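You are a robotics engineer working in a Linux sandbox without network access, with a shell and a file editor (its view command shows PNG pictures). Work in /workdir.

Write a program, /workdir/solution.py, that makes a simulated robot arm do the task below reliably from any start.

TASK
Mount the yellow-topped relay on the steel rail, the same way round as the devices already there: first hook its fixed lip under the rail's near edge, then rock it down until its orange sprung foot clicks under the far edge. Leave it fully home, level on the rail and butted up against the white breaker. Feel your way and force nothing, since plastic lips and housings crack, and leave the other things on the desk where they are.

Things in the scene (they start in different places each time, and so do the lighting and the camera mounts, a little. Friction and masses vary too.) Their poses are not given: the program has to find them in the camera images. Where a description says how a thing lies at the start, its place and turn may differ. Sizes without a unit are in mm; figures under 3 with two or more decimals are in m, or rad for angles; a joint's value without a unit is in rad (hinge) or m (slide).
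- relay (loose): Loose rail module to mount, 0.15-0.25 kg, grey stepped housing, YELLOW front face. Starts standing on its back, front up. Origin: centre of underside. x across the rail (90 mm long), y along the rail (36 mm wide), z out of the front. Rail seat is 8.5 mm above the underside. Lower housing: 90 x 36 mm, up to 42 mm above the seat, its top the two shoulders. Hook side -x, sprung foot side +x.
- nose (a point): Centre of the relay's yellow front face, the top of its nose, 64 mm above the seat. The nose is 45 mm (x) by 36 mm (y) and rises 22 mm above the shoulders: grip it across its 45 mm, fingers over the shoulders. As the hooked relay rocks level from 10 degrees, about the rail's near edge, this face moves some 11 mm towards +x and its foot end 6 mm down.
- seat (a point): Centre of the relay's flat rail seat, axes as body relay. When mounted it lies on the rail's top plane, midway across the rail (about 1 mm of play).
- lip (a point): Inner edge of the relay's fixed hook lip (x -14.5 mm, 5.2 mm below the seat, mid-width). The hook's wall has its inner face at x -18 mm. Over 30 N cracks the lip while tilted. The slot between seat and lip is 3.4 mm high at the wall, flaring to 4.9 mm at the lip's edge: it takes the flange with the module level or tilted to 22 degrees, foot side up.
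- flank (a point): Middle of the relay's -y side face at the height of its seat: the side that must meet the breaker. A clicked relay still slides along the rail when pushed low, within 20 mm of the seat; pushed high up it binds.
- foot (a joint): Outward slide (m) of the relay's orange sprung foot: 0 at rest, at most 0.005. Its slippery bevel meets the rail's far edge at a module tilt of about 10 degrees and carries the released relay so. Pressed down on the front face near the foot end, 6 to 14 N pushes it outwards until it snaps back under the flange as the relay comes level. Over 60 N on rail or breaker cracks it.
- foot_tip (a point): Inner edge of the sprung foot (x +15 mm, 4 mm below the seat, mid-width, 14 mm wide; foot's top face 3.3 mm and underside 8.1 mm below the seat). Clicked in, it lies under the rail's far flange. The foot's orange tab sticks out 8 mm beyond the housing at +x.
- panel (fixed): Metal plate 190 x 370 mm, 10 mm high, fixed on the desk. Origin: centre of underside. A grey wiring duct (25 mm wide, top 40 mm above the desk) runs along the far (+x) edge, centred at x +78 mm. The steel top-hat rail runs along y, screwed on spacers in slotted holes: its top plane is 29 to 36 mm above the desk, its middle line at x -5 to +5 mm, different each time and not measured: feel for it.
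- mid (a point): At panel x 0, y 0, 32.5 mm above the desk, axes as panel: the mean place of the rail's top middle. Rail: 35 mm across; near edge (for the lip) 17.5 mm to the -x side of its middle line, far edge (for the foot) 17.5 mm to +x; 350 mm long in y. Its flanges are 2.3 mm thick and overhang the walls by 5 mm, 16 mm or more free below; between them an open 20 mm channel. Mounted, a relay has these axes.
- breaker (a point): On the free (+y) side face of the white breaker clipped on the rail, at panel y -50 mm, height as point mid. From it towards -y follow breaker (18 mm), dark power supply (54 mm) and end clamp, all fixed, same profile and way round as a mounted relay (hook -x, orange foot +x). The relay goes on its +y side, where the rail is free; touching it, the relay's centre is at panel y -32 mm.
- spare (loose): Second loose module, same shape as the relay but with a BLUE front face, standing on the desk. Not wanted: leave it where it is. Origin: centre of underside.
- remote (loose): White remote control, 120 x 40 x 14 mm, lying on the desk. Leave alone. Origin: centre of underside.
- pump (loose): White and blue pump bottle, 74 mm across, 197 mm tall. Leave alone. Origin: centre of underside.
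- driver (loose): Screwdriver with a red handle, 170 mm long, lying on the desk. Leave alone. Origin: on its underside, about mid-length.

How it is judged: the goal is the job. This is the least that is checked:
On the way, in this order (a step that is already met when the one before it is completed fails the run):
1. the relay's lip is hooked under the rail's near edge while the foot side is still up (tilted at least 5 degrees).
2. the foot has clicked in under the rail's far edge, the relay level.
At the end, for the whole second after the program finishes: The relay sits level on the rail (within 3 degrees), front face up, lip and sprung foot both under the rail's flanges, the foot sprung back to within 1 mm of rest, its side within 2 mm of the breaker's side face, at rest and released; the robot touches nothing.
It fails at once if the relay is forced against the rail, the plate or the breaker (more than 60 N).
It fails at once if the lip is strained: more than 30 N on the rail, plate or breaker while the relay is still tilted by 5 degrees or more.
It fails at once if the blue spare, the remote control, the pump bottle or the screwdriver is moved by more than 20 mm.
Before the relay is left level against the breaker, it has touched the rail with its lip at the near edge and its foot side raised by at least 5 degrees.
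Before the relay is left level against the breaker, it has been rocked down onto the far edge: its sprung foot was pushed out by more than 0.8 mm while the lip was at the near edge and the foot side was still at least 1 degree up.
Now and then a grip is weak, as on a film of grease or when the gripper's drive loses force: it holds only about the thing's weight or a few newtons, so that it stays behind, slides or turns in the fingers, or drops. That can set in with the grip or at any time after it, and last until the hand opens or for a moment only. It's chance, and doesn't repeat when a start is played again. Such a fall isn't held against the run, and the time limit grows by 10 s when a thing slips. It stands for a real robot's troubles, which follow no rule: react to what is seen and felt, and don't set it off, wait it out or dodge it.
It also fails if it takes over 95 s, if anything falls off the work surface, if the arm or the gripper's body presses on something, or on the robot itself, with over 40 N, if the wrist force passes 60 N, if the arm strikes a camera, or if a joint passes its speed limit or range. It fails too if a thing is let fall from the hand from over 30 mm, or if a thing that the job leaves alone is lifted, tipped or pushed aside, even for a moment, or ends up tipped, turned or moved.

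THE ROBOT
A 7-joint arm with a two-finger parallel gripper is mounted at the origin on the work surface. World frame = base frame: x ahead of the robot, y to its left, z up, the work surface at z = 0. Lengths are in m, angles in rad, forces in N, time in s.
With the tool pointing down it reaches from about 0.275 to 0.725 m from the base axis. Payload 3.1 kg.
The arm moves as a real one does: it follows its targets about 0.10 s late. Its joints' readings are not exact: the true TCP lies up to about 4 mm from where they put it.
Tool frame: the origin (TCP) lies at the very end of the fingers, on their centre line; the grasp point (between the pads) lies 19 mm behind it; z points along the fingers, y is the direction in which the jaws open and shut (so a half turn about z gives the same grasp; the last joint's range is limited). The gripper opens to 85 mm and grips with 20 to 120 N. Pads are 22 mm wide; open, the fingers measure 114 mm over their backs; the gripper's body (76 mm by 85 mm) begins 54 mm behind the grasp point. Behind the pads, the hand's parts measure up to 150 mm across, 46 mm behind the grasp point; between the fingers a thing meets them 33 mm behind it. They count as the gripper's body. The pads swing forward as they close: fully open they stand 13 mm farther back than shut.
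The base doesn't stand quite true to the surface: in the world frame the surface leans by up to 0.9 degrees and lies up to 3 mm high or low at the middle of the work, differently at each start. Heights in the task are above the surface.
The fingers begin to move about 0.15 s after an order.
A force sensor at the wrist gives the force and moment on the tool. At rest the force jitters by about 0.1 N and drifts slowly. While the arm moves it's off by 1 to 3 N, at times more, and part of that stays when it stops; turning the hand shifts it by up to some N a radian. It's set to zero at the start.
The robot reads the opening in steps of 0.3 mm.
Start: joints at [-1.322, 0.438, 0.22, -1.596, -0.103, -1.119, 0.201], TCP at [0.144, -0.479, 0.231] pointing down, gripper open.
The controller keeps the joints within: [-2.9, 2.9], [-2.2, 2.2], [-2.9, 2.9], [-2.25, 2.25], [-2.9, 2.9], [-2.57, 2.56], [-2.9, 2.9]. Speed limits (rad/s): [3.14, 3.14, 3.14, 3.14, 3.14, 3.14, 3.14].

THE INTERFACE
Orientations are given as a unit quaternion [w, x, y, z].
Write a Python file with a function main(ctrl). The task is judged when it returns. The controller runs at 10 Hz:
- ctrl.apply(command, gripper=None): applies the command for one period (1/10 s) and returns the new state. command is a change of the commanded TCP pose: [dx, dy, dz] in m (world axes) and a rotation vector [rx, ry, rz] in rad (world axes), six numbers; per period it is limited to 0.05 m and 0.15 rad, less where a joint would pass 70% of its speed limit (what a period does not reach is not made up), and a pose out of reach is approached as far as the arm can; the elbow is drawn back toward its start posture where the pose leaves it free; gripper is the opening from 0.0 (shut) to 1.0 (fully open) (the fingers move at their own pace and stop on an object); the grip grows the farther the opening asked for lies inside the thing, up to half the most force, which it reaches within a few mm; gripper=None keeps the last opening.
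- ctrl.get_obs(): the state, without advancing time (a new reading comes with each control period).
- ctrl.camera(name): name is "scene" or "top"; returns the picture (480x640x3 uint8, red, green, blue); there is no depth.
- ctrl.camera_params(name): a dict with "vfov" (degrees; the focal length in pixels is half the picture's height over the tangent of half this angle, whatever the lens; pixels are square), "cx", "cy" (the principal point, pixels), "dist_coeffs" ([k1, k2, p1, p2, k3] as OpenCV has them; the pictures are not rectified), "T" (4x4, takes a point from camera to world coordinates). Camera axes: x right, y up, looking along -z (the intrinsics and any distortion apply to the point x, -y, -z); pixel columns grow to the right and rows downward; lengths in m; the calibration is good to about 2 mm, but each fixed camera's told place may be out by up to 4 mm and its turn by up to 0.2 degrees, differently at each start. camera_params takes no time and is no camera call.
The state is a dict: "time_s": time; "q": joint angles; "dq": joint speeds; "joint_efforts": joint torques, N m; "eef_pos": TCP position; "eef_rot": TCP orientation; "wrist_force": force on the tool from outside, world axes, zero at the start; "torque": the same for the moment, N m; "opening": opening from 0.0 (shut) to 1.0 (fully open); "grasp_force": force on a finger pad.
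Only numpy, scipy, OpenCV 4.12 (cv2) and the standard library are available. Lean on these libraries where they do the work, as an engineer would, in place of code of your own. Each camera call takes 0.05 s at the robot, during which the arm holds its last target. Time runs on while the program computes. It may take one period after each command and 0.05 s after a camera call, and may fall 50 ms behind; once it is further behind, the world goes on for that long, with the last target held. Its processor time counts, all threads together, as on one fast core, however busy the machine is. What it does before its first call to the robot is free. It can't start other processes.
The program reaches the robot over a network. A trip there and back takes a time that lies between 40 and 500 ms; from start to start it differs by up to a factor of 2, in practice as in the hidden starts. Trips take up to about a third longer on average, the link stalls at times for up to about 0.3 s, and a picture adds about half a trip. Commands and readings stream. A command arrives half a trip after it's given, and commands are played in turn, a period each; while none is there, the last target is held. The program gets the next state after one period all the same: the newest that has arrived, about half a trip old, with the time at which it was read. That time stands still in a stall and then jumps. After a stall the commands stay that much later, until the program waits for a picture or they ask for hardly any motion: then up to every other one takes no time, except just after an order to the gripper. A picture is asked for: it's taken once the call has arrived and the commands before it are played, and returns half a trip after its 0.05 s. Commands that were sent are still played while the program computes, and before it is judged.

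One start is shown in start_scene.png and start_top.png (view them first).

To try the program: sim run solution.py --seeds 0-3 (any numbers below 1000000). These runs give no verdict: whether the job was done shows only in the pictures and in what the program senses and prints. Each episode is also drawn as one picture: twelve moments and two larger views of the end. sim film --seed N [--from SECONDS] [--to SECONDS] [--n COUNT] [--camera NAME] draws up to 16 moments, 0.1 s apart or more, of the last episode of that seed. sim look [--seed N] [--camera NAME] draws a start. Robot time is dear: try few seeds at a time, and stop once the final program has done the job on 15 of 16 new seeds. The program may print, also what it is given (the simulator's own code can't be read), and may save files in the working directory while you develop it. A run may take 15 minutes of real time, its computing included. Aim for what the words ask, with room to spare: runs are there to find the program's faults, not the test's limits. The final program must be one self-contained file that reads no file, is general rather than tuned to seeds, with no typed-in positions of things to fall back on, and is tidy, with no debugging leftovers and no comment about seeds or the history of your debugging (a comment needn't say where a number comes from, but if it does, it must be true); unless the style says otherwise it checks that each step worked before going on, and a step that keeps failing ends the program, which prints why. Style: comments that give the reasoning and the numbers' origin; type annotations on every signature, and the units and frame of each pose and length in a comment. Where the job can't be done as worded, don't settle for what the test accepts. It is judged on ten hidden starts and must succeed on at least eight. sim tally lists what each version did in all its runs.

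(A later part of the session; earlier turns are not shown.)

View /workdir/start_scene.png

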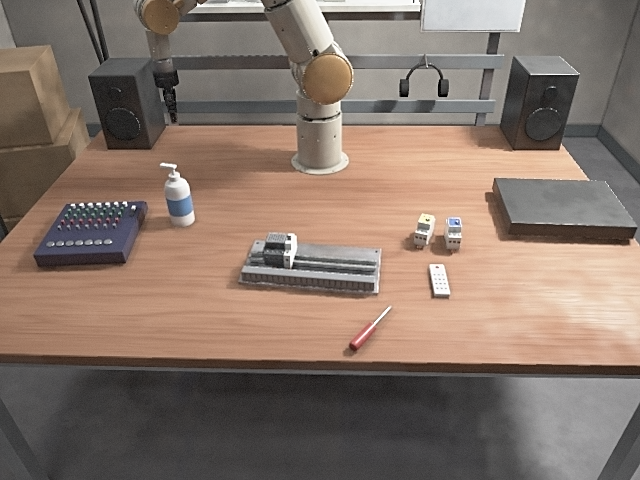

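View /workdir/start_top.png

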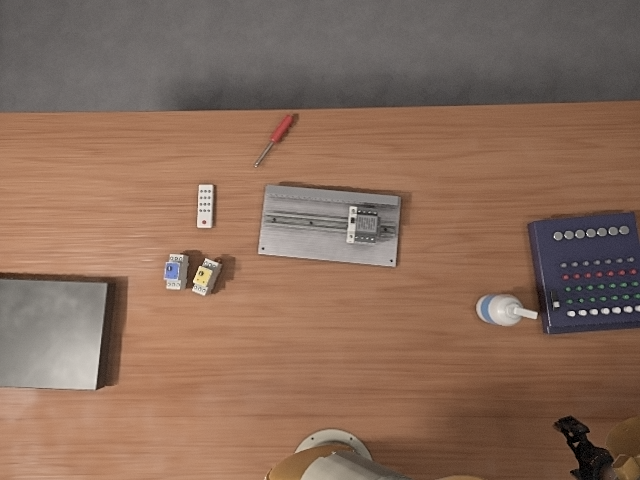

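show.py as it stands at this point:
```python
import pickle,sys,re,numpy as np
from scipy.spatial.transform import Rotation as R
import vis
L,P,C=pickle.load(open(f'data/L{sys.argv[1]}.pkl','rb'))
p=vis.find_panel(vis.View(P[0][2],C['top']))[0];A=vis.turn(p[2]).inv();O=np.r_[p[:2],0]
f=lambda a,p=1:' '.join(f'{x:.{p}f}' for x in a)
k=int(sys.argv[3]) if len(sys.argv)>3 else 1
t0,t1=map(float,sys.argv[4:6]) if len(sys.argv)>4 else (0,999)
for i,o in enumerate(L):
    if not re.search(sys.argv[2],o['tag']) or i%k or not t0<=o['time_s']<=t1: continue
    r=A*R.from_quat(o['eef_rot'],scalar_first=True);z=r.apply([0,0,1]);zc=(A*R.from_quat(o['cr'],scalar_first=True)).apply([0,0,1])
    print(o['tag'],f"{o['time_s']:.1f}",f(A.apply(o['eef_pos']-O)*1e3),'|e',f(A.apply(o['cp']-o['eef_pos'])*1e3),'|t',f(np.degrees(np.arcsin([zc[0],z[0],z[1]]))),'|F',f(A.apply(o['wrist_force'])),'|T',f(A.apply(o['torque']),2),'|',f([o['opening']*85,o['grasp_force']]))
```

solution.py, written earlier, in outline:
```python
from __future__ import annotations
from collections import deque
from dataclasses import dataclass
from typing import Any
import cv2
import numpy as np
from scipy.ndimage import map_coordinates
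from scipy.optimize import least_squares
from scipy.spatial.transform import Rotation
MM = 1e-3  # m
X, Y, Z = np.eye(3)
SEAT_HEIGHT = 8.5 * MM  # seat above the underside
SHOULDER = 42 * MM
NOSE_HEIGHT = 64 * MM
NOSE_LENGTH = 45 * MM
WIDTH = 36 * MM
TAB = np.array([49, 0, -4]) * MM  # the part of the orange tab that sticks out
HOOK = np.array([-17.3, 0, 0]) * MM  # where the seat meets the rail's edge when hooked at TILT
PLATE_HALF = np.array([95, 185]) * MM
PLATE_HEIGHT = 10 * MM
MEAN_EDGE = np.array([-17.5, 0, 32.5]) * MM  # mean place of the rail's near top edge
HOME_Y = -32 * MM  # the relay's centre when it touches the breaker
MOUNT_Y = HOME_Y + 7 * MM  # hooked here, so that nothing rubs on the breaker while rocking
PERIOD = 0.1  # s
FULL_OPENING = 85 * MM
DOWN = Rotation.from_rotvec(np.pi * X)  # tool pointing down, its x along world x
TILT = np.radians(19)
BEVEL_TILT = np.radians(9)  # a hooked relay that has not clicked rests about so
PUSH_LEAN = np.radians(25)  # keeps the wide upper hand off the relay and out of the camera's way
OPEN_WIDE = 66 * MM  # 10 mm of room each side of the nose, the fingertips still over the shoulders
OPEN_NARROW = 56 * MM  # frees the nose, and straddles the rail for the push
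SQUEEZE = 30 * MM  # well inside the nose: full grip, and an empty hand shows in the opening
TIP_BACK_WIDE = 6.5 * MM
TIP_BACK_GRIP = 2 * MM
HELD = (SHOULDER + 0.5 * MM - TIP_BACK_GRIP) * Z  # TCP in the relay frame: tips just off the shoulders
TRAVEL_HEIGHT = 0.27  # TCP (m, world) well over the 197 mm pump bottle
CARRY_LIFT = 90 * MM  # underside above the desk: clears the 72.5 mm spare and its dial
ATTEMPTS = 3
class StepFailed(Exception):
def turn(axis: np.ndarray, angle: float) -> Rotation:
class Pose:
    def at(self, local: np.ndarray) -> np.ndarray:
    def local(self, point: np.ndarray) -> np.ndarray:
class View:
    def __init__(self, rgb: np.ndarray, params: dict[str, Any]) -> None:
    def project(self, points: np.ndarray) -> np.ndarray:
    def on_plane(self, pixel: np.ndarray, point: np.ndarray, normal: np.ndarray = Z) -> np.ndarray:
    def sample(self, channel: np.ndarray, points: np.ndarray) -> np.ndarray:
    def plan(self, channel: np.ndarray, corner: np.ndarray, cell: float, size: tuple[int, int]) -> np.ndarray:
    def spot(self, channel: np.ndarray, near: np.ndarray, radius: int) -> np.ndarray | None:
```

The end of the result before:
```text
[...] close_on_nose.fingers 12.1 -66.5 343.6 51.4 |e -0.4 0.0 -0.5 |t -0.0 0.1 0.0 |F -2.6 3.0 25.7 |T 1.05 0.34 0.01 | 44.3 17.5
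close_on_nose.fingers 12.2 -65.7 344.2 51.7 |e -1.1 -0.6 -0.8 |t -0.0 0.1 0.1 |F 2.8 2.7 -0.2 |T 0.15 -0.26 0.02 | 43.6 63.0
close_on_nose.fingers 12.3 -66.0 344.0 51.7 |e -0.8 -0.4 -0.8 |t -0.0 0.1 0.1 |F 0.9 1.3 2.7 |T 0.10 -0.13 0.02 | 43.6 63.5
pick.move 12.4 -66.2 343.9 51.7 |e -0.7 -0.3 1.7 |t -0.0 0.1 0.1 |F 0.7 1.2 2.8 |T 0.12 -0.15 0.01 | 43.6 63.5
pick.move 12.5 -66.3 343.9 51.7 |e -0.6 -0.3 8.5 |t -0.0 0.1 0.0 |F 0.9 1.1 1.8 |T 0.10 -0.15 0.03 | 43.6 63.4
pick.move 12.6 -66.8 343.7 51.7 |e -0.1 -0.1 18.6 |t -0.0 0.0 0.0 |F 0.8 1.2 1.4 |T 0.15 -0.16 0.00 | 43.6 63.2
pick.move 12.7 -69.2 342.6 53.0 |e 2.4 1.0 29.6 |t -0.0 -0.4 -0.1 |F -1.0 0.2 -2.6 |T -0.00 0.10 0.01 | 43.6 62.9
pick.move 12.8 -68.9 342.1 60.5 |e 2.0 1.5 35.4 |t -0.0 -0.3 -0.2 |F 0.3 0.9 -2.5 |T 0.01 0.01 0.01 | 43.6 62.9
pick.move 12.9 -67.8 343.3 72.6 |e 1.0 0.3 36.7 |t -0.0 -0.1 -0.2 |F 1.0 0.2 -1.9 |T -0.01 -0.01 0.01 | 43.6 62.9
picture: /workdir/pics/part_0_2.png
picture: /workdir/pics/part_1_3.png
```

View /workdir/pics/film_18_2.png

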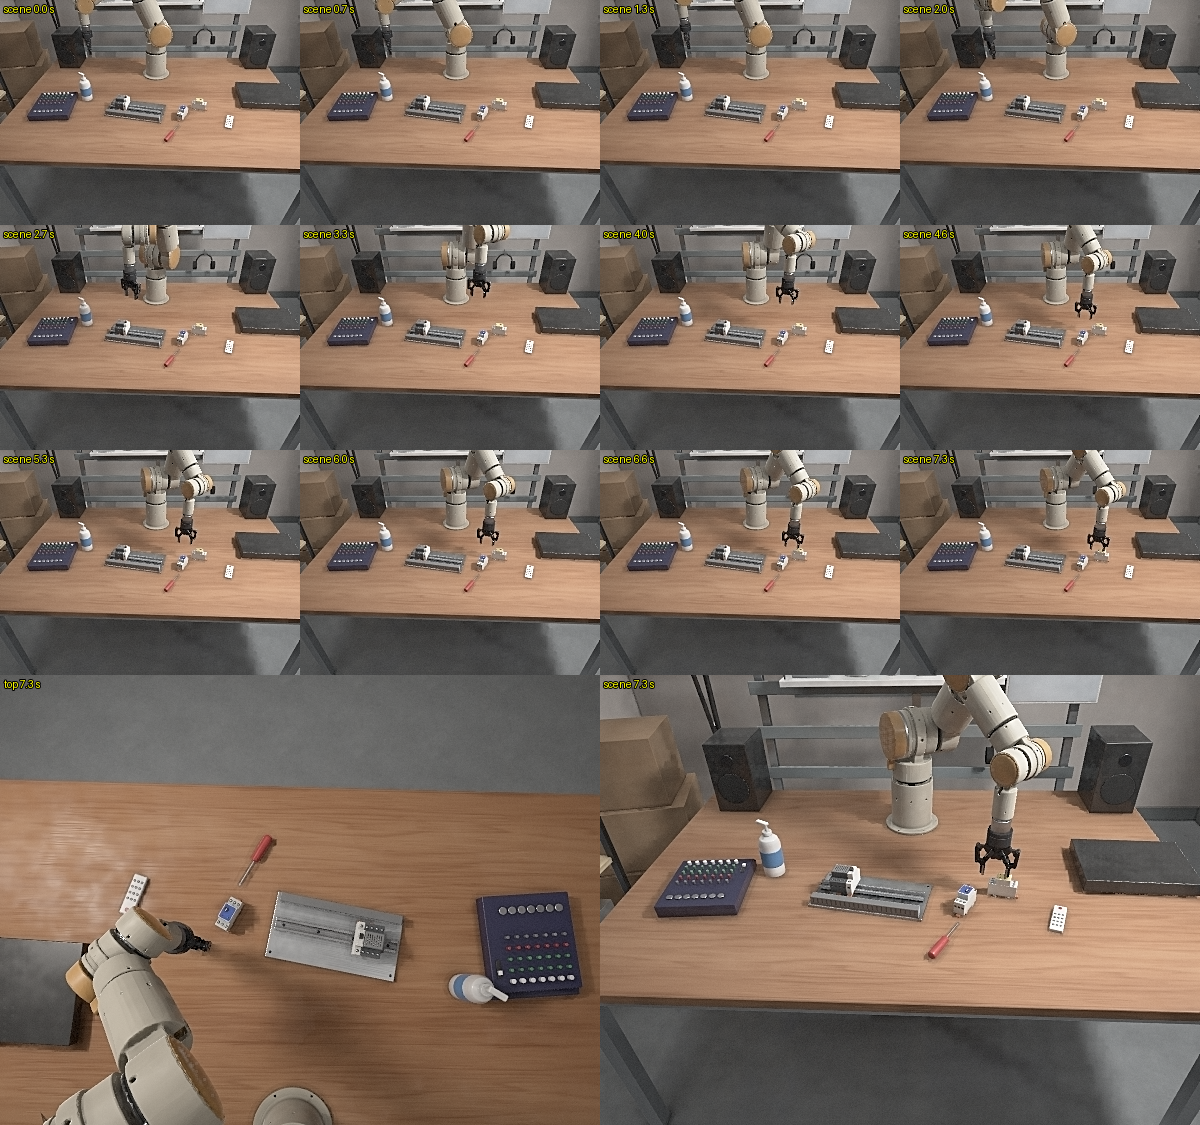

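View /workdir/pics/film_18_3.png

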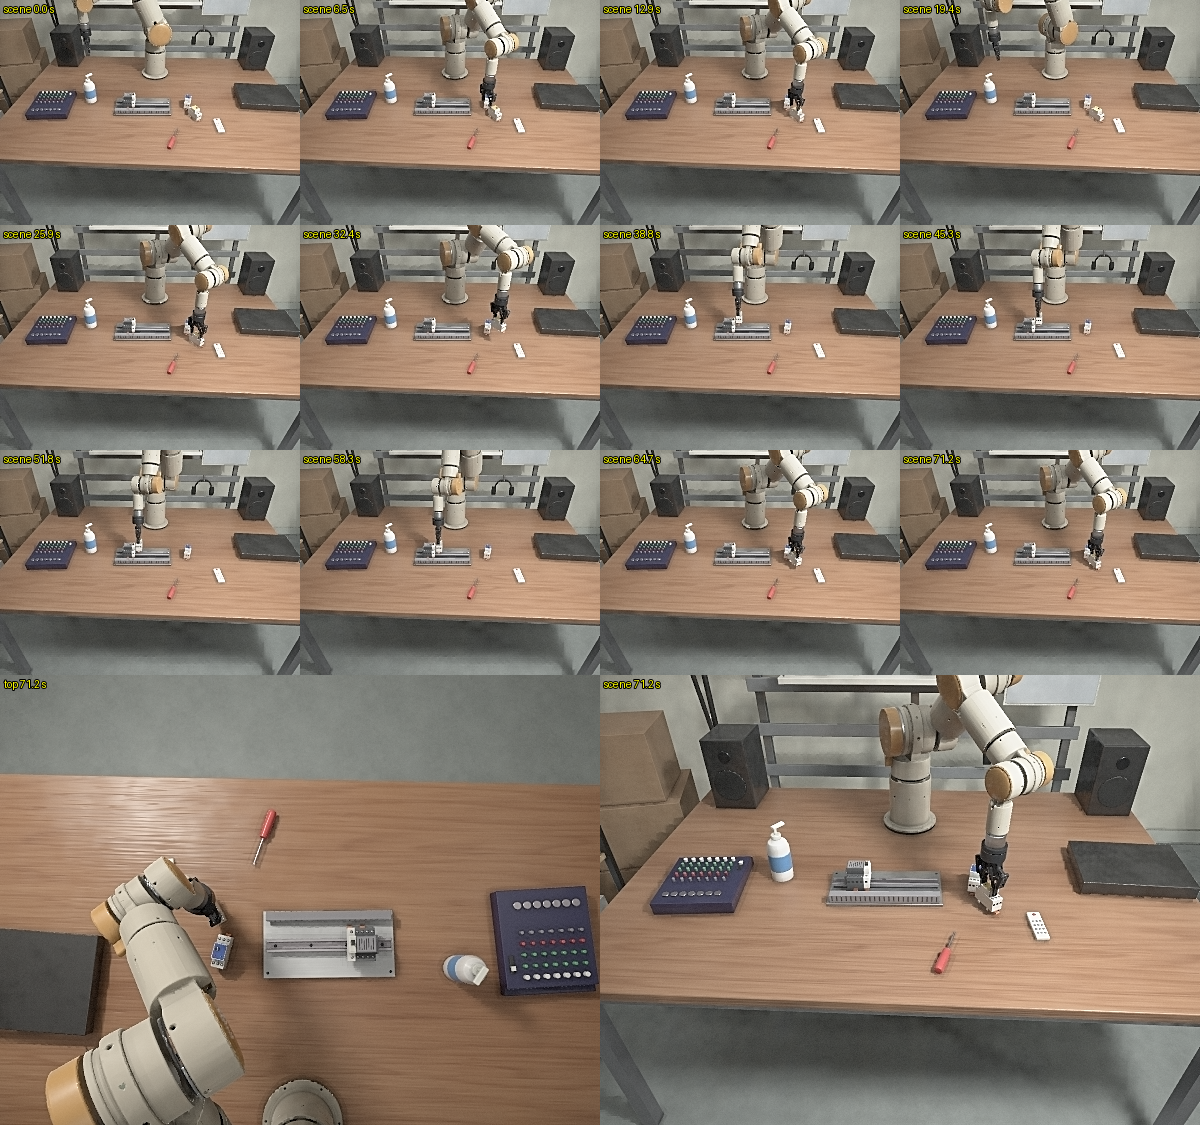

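```bash
cd /workdir; cat > pics.py <<'E'
import sys,pickle
from solution import *
rows=[]
for s in sys.argv[1:]:
    L,P,C=pickle.load(open(f'data/L{s}.pkl','rb'));p=find_panel(View(P[0][2],C['top']));T=[]
    for n,i,im in P[2:8]:
        u=View(im,C[n]).project(p.at(np.array([.01,-.03,.07])))[0];T.append(cv2.resize(cv2.getRectSubPix(im,(70,70),tuple(np.round(u)+.5)),None,fx=4,fy=4,interpolation=cv2.INTER_CUBIC))
    rows.append(np.hstack(T+[0*T[0]]*(6-len(T))))
cv2.imwrite('z.png',np.vstack(rows)[...,::-1])
E
python3 pics.py 1 3 4; python3 show.py 4 'rock|hook|releas' 2 25 29;python3 show.py 4 'rock|hook|releas' 2 34 42; python3 show.py 4 butt 3
```

View /workdir/z.png

```text
hook.touch 25.0 -23.0 -17.9 79.2 |e -0.0 -0.1 -0.4 |t 19.0 19.0 -0.0 |F -0.4 0.0 -2.2 |T 0.02 0.50 0.01 | 43.6 62.6
hook.touch 25.2 -23.0 -17.9 78.8 |e -0.0 -0.1 -0.4 |t 19.0 19.0 -0.0 |F -0.6 0.0 -2.6 |T 0.02 0.51 0.00 | 43.6 62.6
hook.touch 25.4 -23.0 -17.9 78.5 |e -0.0 -0.1 -0.4 |t 19.0 19.0 -0.0 |F -0.6 0.2 -2.4 |T 0.02 0.51 -0.00 | 43.6 62.6
hook.touch 25.6 -23.0 -17.9 78.2 |e -0.0 -0.1 -0.4 |t 19.0 19.0 -0.0 |F -0.1 -0.1 -2.5 |T 0.03 0.49 -0.00 | 43.6 62.6
hook.touch 25.9 -23.0 -17.9 77.8 |e -0.0 -0.1 -0.4 |t 19.0 19.0 -0.0 |F -0.1 0.2 -2.2 |T 0.03 0.50 0.00 | 43.6 62.6
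hook.touch 26.1 -23.0 -17.9 77.5 |e -0.0 -0.1 -0.4 |t 19.0 19.0 -0.0 |F -0.5 0.3 -2.3 |T 0.04 0.51 -0.01 | 43.6 62.6
hook.touch 26.2 -23.0 -17.9 77.1 |e -0.0 -0.1 -0.4 |t 19.0 19.0 -0.0 |F -0.1 0.5 -2.4 |T 0.03 0.49 -0.01 | 43.6 62.6
hook.touch 26.4 -23.0 -17.9 76.8 |e -0.0 -0.1 -0.4 |t 19.0 19.0 -0.0 |F -0.1 -0.0 -2.7 |T 0.03 0.51 0.00 | 43.6 62.6
hook.touch 26.6 -23.0 -17.9 76.5 |e -0.0 -0.1 -0.4 |t 19.0 19.0 -0.0 |F -0.2 0.2 -2.4 |T 0.02 0.51 0.00 | 43.6 62.6
hook.touch 26.9 -23.0 -17.9 76.1 |e -0.0 -0.1 -0.4 |t 19.0 19.0 -0.0 |F -0.4 0.4 -2.4 |T 0.02 0.51 0.00 | 43.6 62.6
hook.touch 27.1 -23.0 -17.9 75.8 |e -0.0 -0.1 -0.4 |t 19.0 19.0 -0.0 |F -0.5 0.1 -2.3 |T 0.03 0.50 -0.00 | 43.6 62.6
hook.touch 27.2 -23.0 -17.9 75.5 |e -0.1 -0.1 -0.4 |t 19.0 19.0 -0.0 |F -0.4 0.5 -1.3 |T 0.05 0.51 0.01 | 43.6 62.7
run.hook 27.4 -22.9 -18.0 75.3 |e -0.0 0.0 0.8 |t 19.0 19.0 -0.0 |F -2.8 0.9 4.3 |T 0.23 0.58 0.07 | 43.6 63.3
run.hook 27.6 -22.9 -18.0 75.3 |e 0.3 0.0 0.9 |t 19.0 19.0 -0.0 |F -4.0 1.8 7.0 |T 0.34 0.64 0.11 | 43.6 63.7
run.hook 27.8 -22.9 -18.0 75.3 |e 0.6 0.0 1.0 |t 19.0 19.0 -0.0 |F -4.4 1.9 7.3 |T 0.38 0.69 0.11 | 43.6 63.7
run.hook 28.1 -22.9 -18.0 75.3 |e 1.0 0.1 1.2 |t 19.0 19.0 -0.0 |F -4.4 2.2 6.8 |T 0.44 0.74 0.13 | 43.6 63.7
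run.hook 28.2 -22.9 -18.0 75.3 |e 1.3 0.1 1.3 |t 19.0 19.0 -0.0 |F -4.5 2.3 6.8 |T 0.52 0.79 0.15 | 43.6 63.8
run.hook 28.4 -22.8 -18.1 75.3 |e 1.6 0.2 1.4 |t 19.0 19.0 -0.0 |F -4.2 1.8 6.2 |T 0.39 0.76 0.12 | 43.6 63.8
hook.touch 28.6 -22.8 -18.1 75.3 |e 2.0 0.2 1.5 |t 19.0 19.0 -0.0 |F -3.3 1.8 6.0 |T 0.41 0.58 0.14 | 43.6 63.8
hook.touch 28.8 -22.8 -18.1 75.3 |e 2.6 0.2 1.7 |t 19.0 19.0 -0.0 |F -3.3 1.7 5.4 |T 0.42 0.63 0.13 | 43.6 63.7
hook.touch 34.0 -7.1 -18.0 81.5 |e 0.6 0.1 0.2 |t 19.0 19.0 -0.0 |F -0.3 0.3 -2.6 |T 0.01 0.55 -0.01 | 43.6 62.7
hook.touch 34.2 -7.0 -17.8 81.5 |e 1.0 -0.1 0.5 |t 19.0 18.9 -0.0 |F -1.5 0.3 -2.6 |T 0.07 0.77 0.02 | 43.6 62.7
hook.touch 34.5 -6.8 -17.8 81.5 |e 1.4 -0.1 0.6 |t 19.0 18.9 -0.0 |F -2.8 0.3 -3.3 |T 0.13 1.17 0.03 | 43.6 62.6
hook.touch 34.6 -6.7 -17.9 81.5 |e 1.6 -0.1 0.7 |t 19.0 18.8 -0.0 |F -4.9 0.8 -3.3 |T 0.20 1.70 0.04 | 43.6 62.7
click_in.rock 34.9 -6.6 -17.9 81.5 |e -0.2 -0.0 0.1 |t 18.6 18.8 -0.0 |F -5.9 0.8 -3.6 |T 0.22 2.01 0.05 | 43.6 62.7
click_in.rock 35.0 -6.7 -17.8 81.5 |e 0.2 -0.1 0.0 |t 17.9 18.8 -0.0 |F -4.0 0.3 -3.8 |T 0.07 1.54 0.02 | 43.6 62.7
click_in.rock 35.2 -6.3 -17.8 81.6 |e 0.3 -0.1 -0.2 |t 17.2 18.1 -0.0 |F -2.4 0.4 -2.8 |T 0.08 1.11 0.03 | 43.6 62.6
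click_in.rock 35.5 -5.7 -17.9 81.5 |e 0.2 -0.0 -0.2 |t 16.5 17.5 -0.0 |F -2.0 0.3 -3.0 |T 0.09 0.88 0.02 | 43.6 62.6
click_in.rock 35.6 -5.2 -17.9 81.5 |e 0.3 -0.0 -0.2 |t 15.8 16.8 -0.0 |F -1.4 0.3 -3.0 |T 0.05 0.71 0.02 | 43.6 62.6
click_in.rock 35.9 -4.7 -17.9 81.4 |e 0.3 -0.0 -0.2 |t 15.1 16.1 -0.0 |F -0.5 -0.0 -2.6 |T 0.05 0.55 -0.00 | 43.6 62.6
click_in.rock 36.0 -4.2 -17.8 81.4 |e 0.4 -0.1 -0.2 |t 14.4 15.4 -0.0 |F 0.0 0.0 -2.5 |T 0.03 0.42 0.00 | 43.6 62.6
click_in.rock 36.2 -3.8 -17.8 81.2 |e 0.6 -0.0 -0.1 |t 13.7 14.6 -0.0 |F 0.0 0.1 -2.6 |T 0.01 0.39 0.00 | 43.6 62.6
click_in.rock 36.5 -3.3 -17.8 81.0 |e 0.7 -0.0 -0.1 |t 13.0 13.9 -0.0 |F -0.3 0.3 -2.6 |T 0.01 0.36 0.01 | 43.6 62.6
click_in.rock 36.6 -2.7 -17.8 81.0 |e 0.7 -0.0 -0.1 |t 12.3 13.2 -0.0 |F -0.4 0.2 -2.3 |T 0.03 0.37 -0.01 | 43.6 62.6
click_in.rock 36.9 -2.1 -17.8 80.8 |e 0.7 -0.0 -0.1 |t 11.6 12.5 -0.0 |F -0.2 0.1 -2.8 |T 0.02 0.34 0.01 | 43.6 62.6
click_in.rock 37.0 -1.6 -17.8 80.7 |e 0.7 -0.0 -0.1 |t 10.9 11.8 -0.0 |F -0.1 0.4 -2.8 |T 0.03 0.33 -0.00 | 43.6 62.6
click_in.rock 37.2 -1.0 -17.8 80.6 |e 0.7 -0.0 -0.1 |t 10.2 11.1 -0.0 |F -0.5 0.1 -2.8 |T 0.03 0.31 0.00 | 43.6 62.6
click_in.rock 37.3 -0.9 -17.8 80.6 |e 1.0 -0.0 -0.1 |t 9.9 11.0 -0.0 |F -0.6 0.2 -2.4 |T 0.02 0.30 0.01 | 43.6 62.6
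click_in.rock 37.6 -0.3 -17.9 80.5 |e 0.6 0.0 -0.1 |t 9.5 10.2 -0.0 |F 0.3 0.3 -1.9 |T 0.05 0.08 0.01 | 43.6 62.7
click_in.rock 37.9 0.4 -17.7 80.4 |e 0.5 -0.1 -0.1 |t 8.8 9.9 -0.0 |F -0.9 0.1 -2.1 |T 0.07 0.49 0.02 | 43.6 62.6
click_in.rock 38.0 0.4 -17.8 80.6 |e 1.2 -0.0 -0.5 |t 8.1 9.6 -0.0 |F 0.3 0.1 -1.6 |T 0.02 -0.01 -0.00 | 43.6 62.8
click_in.rock 38.2 1.2 -17.9 80.5 |e 0.9 -0.0 -0.5 |t 7.4 8.8 -0.0 |F -0.4 0.4 1.7 |T 0.12 0.07 0.03 | 43.6 63.1
click_in.rock 38.4 1.8 -17.9 80.3 |e 0.9 0.0 -0.4 |t 6.7 8.2 -0.0 |F -0.3 0.6 2.8 |T 0.10 0.02 0.03 | 43.6 63.3
click_in.rock 38.6 2.4 -17.9 80.0 |e 1.0 0.0 -0.3 |t 6.0 7.5 -0.0 |F 0.9 -0.1 0.0 |T -0.03 -0.19 0.02 | 43.6 62.8
click_in.rock 38.9 2.9 -17.8 79.7 |e 1.0 -0.0 -0.2 |t 5.3 6.7 -0.0 |F 0.9 -0.2 -0.6 |T -0.04 -0.26 0.02 | 43.6 62.8
click_in.rock 39.0 3.5 -17.8 79.6 |e 1.1 -0.1 -0.3 |t 4.6 6.0 -0.0 |F 1.1 -0.0 -0.4 |T -0.01 -0.31 0.03 | 43.6 62.8
click_in.rock 39.2 4.0 -17.8 79.5 |e 1.2 -0.1 -0.3 |t 3.9 5.3 -0.0 |F 1.2 0.2 -0.5 |T 0.00 -0.33 0.03 | 43.6 62.9
click_in.rock 39.4 4.6 -17.7 79.2 |e 1.3 -0.1 -0.2 |t 3.2 4.6 -0.0 |F 1.8 0.0 -2.2 |T 0.01 -0.39 0.03 | 43.6 62.6
click_in.rock 39.6 5.2 -17.8 79.0 |e 1.3 -0.1 -0.2 |t 2.5 3.9 -0.0 |F 1.7 0.5 -2.4 |T 0.06 -0.38 0.03 | 43.6 62.6
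click_in.rock 39.8 5.7 -17.8 78.8 |e 1.4 -0.1 -0.3 |t 1.8 3.2 -0.0 |F 1.2 0.6 -2.4 |T 0.10 -0.31 0.03 | 43.6 62.6
click_in.rock 40.0 6.3 -17.8 78.6 |e 1.5 -0.1 -0.3 |t 1.1 2.5 -0.0 |F 0.4 0.9 -2.1 |T 0.15 -0.16 0.04 | 43.6 62.6
click_in.rock 40.2 6.8 -17.8 78.3 |e 1.5 -0.1 -0.2 |t 0.4 1.8 -0.0 |F 1.5 0.4 -8.1 |T -0.01 -0.22 0.01 | 43.6 62.1
click_in.rock 40.5 7.4 -17.8 78.1 |e 1.4 -0.0 -0.2 |t -0.0 1.0 -0.0 |F -0.0 0.6 -3.8 |T 0.11 0.14 0.02 | 43.6 62.6
rock.settle 40.6 7.9 -18.0 78.0 |e 0.9 0.1 -0.1 |t -0.0 0.3 -0.0 |F -1.2 0.4 -2.5 |T 0.05 0.31 -0.00 | 43.6 62.6
rock.settle 40.9 8.2 -18.0 77.7 |e 0.5 0.2 0.3 |t -0.0 -0.1 -0.0 |F -2.5 -0.1 -1.8 |T 0.02 0.66 0.02 | 43.6 62.9
rock.touch 41.0 8.3 -18.0 77.5 |e 0.4 0.1 0.4 |t -0.0 -0.1 -0.0 |F -5.0 0.2 -0.3 |T 0.04 1.34 0.02 | 43.6 63.0
rock.touch 41.2 8.4 -18.0 77.4 |e 0.3 0.1 0.2 |t -0.0 -0.2 -0.0 |F -7.9 1.0 5.0 |T 0.17 2.16 0.02 | 43.6 63.6
release.fingers 41.4 8.5 -18.0 77.3 |e -0.1 0.0 0.6 |t -0.0 -0.2 -0.0 |F -10.1 1.8 10.3 |T 0.34 2.81 0.01 | 43.6 64.3
release.fingers 41.6 8.6 -18.0 77.3 |e -0.1 0.0 0.6 |t -0.0 -0.2 -0.0 |F -10.4 3.1 19.7 |T 0.61 3.04 0.00 | 43.6 65.4
release.fingers 41.9 9.5 -17.8 76.2 |e -1.1 -0.2 1.7 |t -0.0 -0.1 -0.0 |F -1.1 0.7 0.4 |T 0.04 0.08 -0.01 | 49.4 0.0
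butt_up.move 44.0 8.9 51.8 108.1 |e -0.4 -0.7 -2.4 |t 0.0 0.0 -24.9 |F 0.1 0.2 -0.2 |T 0.42 -0.00 -0.02 | 56.1 0.0
butt_up.move 44.3 10.2 51.1 104.4 |e -1.6 -9.5 -18.8 |t 0.0 0.2 -25.0 |F 0.4 -0.1 0.2 |T 0.40 -0.01 0.01 | 56.1 0.0
butt_up.move 44.6 8.9 39.9 79.6 |e -0.2 -11.7 -22.9 |t 0.0 0.0 -25.0 |F 0.4 0.5 0.8 |T 0.42 0.00 0.00 | 56.1 0.0
butt_up.move 44.9 8.5 25.9 51.6 |e -0.0 -7.1 -15.0 |t 0.0 -0.0 -25.0 |F -0.7 0.4 -0.5 |T 0.40 0.02 -0.01 | 56.1 0.0
butt_up.settle 45.2 8.2 18.2 35.2 |e 0.2 -0.1 -0.3 |t 0.0 -0.0 -25.0 |F -0.1 0.2 -0.3 |T 0.41 0.02 -0.01 | 56.1 0.0
butt_up.settle 45.5 8.5 17.4 35.0 |e -0.1 0.7 -0.1 |t 0.0 0.0 -25.1 |F -0.2 0.3 0.3 |T 0.41 0.02 -0.01 | 56.1 0.0
butt_up.settle 45.8 8.3 16.9 34.8 |e 0.1 1.2 0.1 |t 0.0 -0.0 -25.1 |F -0.1 0.2 0.1 |T 0.40 0.00 -0.00 | 56.1 0.0
butt_up.settle 46.1 8.1 17.8 34.0 |e 0.3 0.2 0.9 |t 0.0 -0.1 -25.0 |F -0.3 0.2 0.3 |T 0.41 0.01 -0.00 | 56.1 0.0
butt_up.touch 46.4 8.0 18.0 33.6 |e 0.4 -1.0 1.3 |t 0.0 -0.1 -25.0 |F -0.4 0.2 -0.2 |T 0.41 0.03 -0.01 | 56.1 0.0
butt_up.touch 46.7 8.3 16.5 34.8 |e 0.2 -1.0 0.0 |t 0.0 -0.0 -25.0 |F -0.2 0.5 0.3 |T 0.41 0.00 0.01 | 56.1 0.0
butt_up.touch 47.0 8.3 15.0 35.0 |e 0.2 -0.9 -0.1 |t 0.0 -0.0 -25.1 |F -0.0 0.1 0.5 |T 0.40 0.00 0.00 | 56.1 0.0
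butt_up.touch 47.3 8.4 13.9 34.8 |e 0.0 -1.4 0.1 |t 0.0 -0.0 -25.0 |F 0.0 0.1 -0.2 |T 0.40 0.01 -0.02 | 56.1 0.0
butt_up.touch 47.6 8.5 12.6 34.8 |e -0.0 -1.5 0.1 |t 0.0 0.0 -25.0 |F -0.4 0.2 0.0 |T 0.40 0.01 -0.02 | 56.1 0.0
butt_up.touch 47.9 8.5 11.2 34.7 |e -0.0 -1.7 0.2 |t 0.0 0.0 -25.0 |F -0.1 0.5 0.0 |T 0.40 -0.00 -0.01 | 56.1 0.0
butt_up.touch 48.2 8.5 9.9 34.6 |e -0.0 -1.9 0.3 |t 0.0 0.0 -25.0 |F -0.0 0.2 -0.3 |T 0.40 0.02 -0.01 | 56.1 0.0
butt_up.touch 48.5 8.4 8.6 34.5 |e -0.0 -2.1 0.4 |t 0.0 0.0 -24.9 |F 0.3 0.5 -0.1 |T 0.41 0.02 -0.00 | 56.1 0.0
butt_up.touch 48.8 8.5 6.4 34.8 |e -0.0 -1.4 0.1 |t 0.0 0.0 -25.0 |F 0.0 0.5 -0.1 |T 0.41 0.03 -0.00 | 56.1 0.0
butt_up.touch 49.1 8.5 4.9 34.9 |e -0.0 -1.3 0.0 |t 0.0 0.0 -25.0 |F 0.0 0.3 0.0 |T 0.42 0.01 -0.00 | 56.1 0.0
butt_up.touch 49.4 8.5 3.3 34.9 |e -0.0 -1.2 0.0 |t 0.0 0.0 -25.0 |F 0.0 0.3 0.0 |T 0.40 0.02 -0.02 | 56.1 0.0
butt_up.touch 49.7 8.5 1.9 34.9 |e -0.1 -1.4 0.0 |t 0.0 0.0 -25.0 |F 0.3 1.1 -0.1 |T 0.50 0.00 -0.00 | 56.1 0.3
butt_up.touch 50.0 8.5 0.3 34.9 |e -0.0 -1.3 0.0 |t 0.0 0.0 -25.0 |F -0.1 0.6 0.3 |T 0.51 -0.00 0.00 | 56.1 0.3
butt_up.touch 50.3 8.5 -1.2 34.9 |e -0.0 -1.2 0.0 |t 0.0 0.0 -25.0 |F -0.2 0.9 0.1 |T 0.49 0.01 0.00 | 56.1 0.3
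butt_up.touch 50.6 8.5 -2.7 34.9 |e -0.0 -1.3 0.0 |t 0.0 0.0 -25.0 |F 0.2 1.0 -0.1 |T 0.51 0.01 -0.00 | 56.1 0.3
butt_up.touch 50.9 8.7 -3.2 34.7 |e -0.2 -2.0 0.2 |t 0.0 0.0 -24.9 |F -1.5 5.4 2.1 |T 1.11 0.23 -0.02 | 56.1 2.5
butt_up.move 51.2 8.8 -3.4 34.6 |e -0.3 17.8 0.2 |t 0.0 0.1 -24.9 |F -2.3 8.0 3.6 |T 1.42 0.37 -0.05 | 56.1 3.8
butt_up.stand_back 52.1 9.0 47.2 98.9 |e -0.5 4.6 8.5 |t 0.0 0.1 -25.1 |F 0.4 0.5 1.3 |T 0.40 0.02 -0.01 | 56.1 0.0
```

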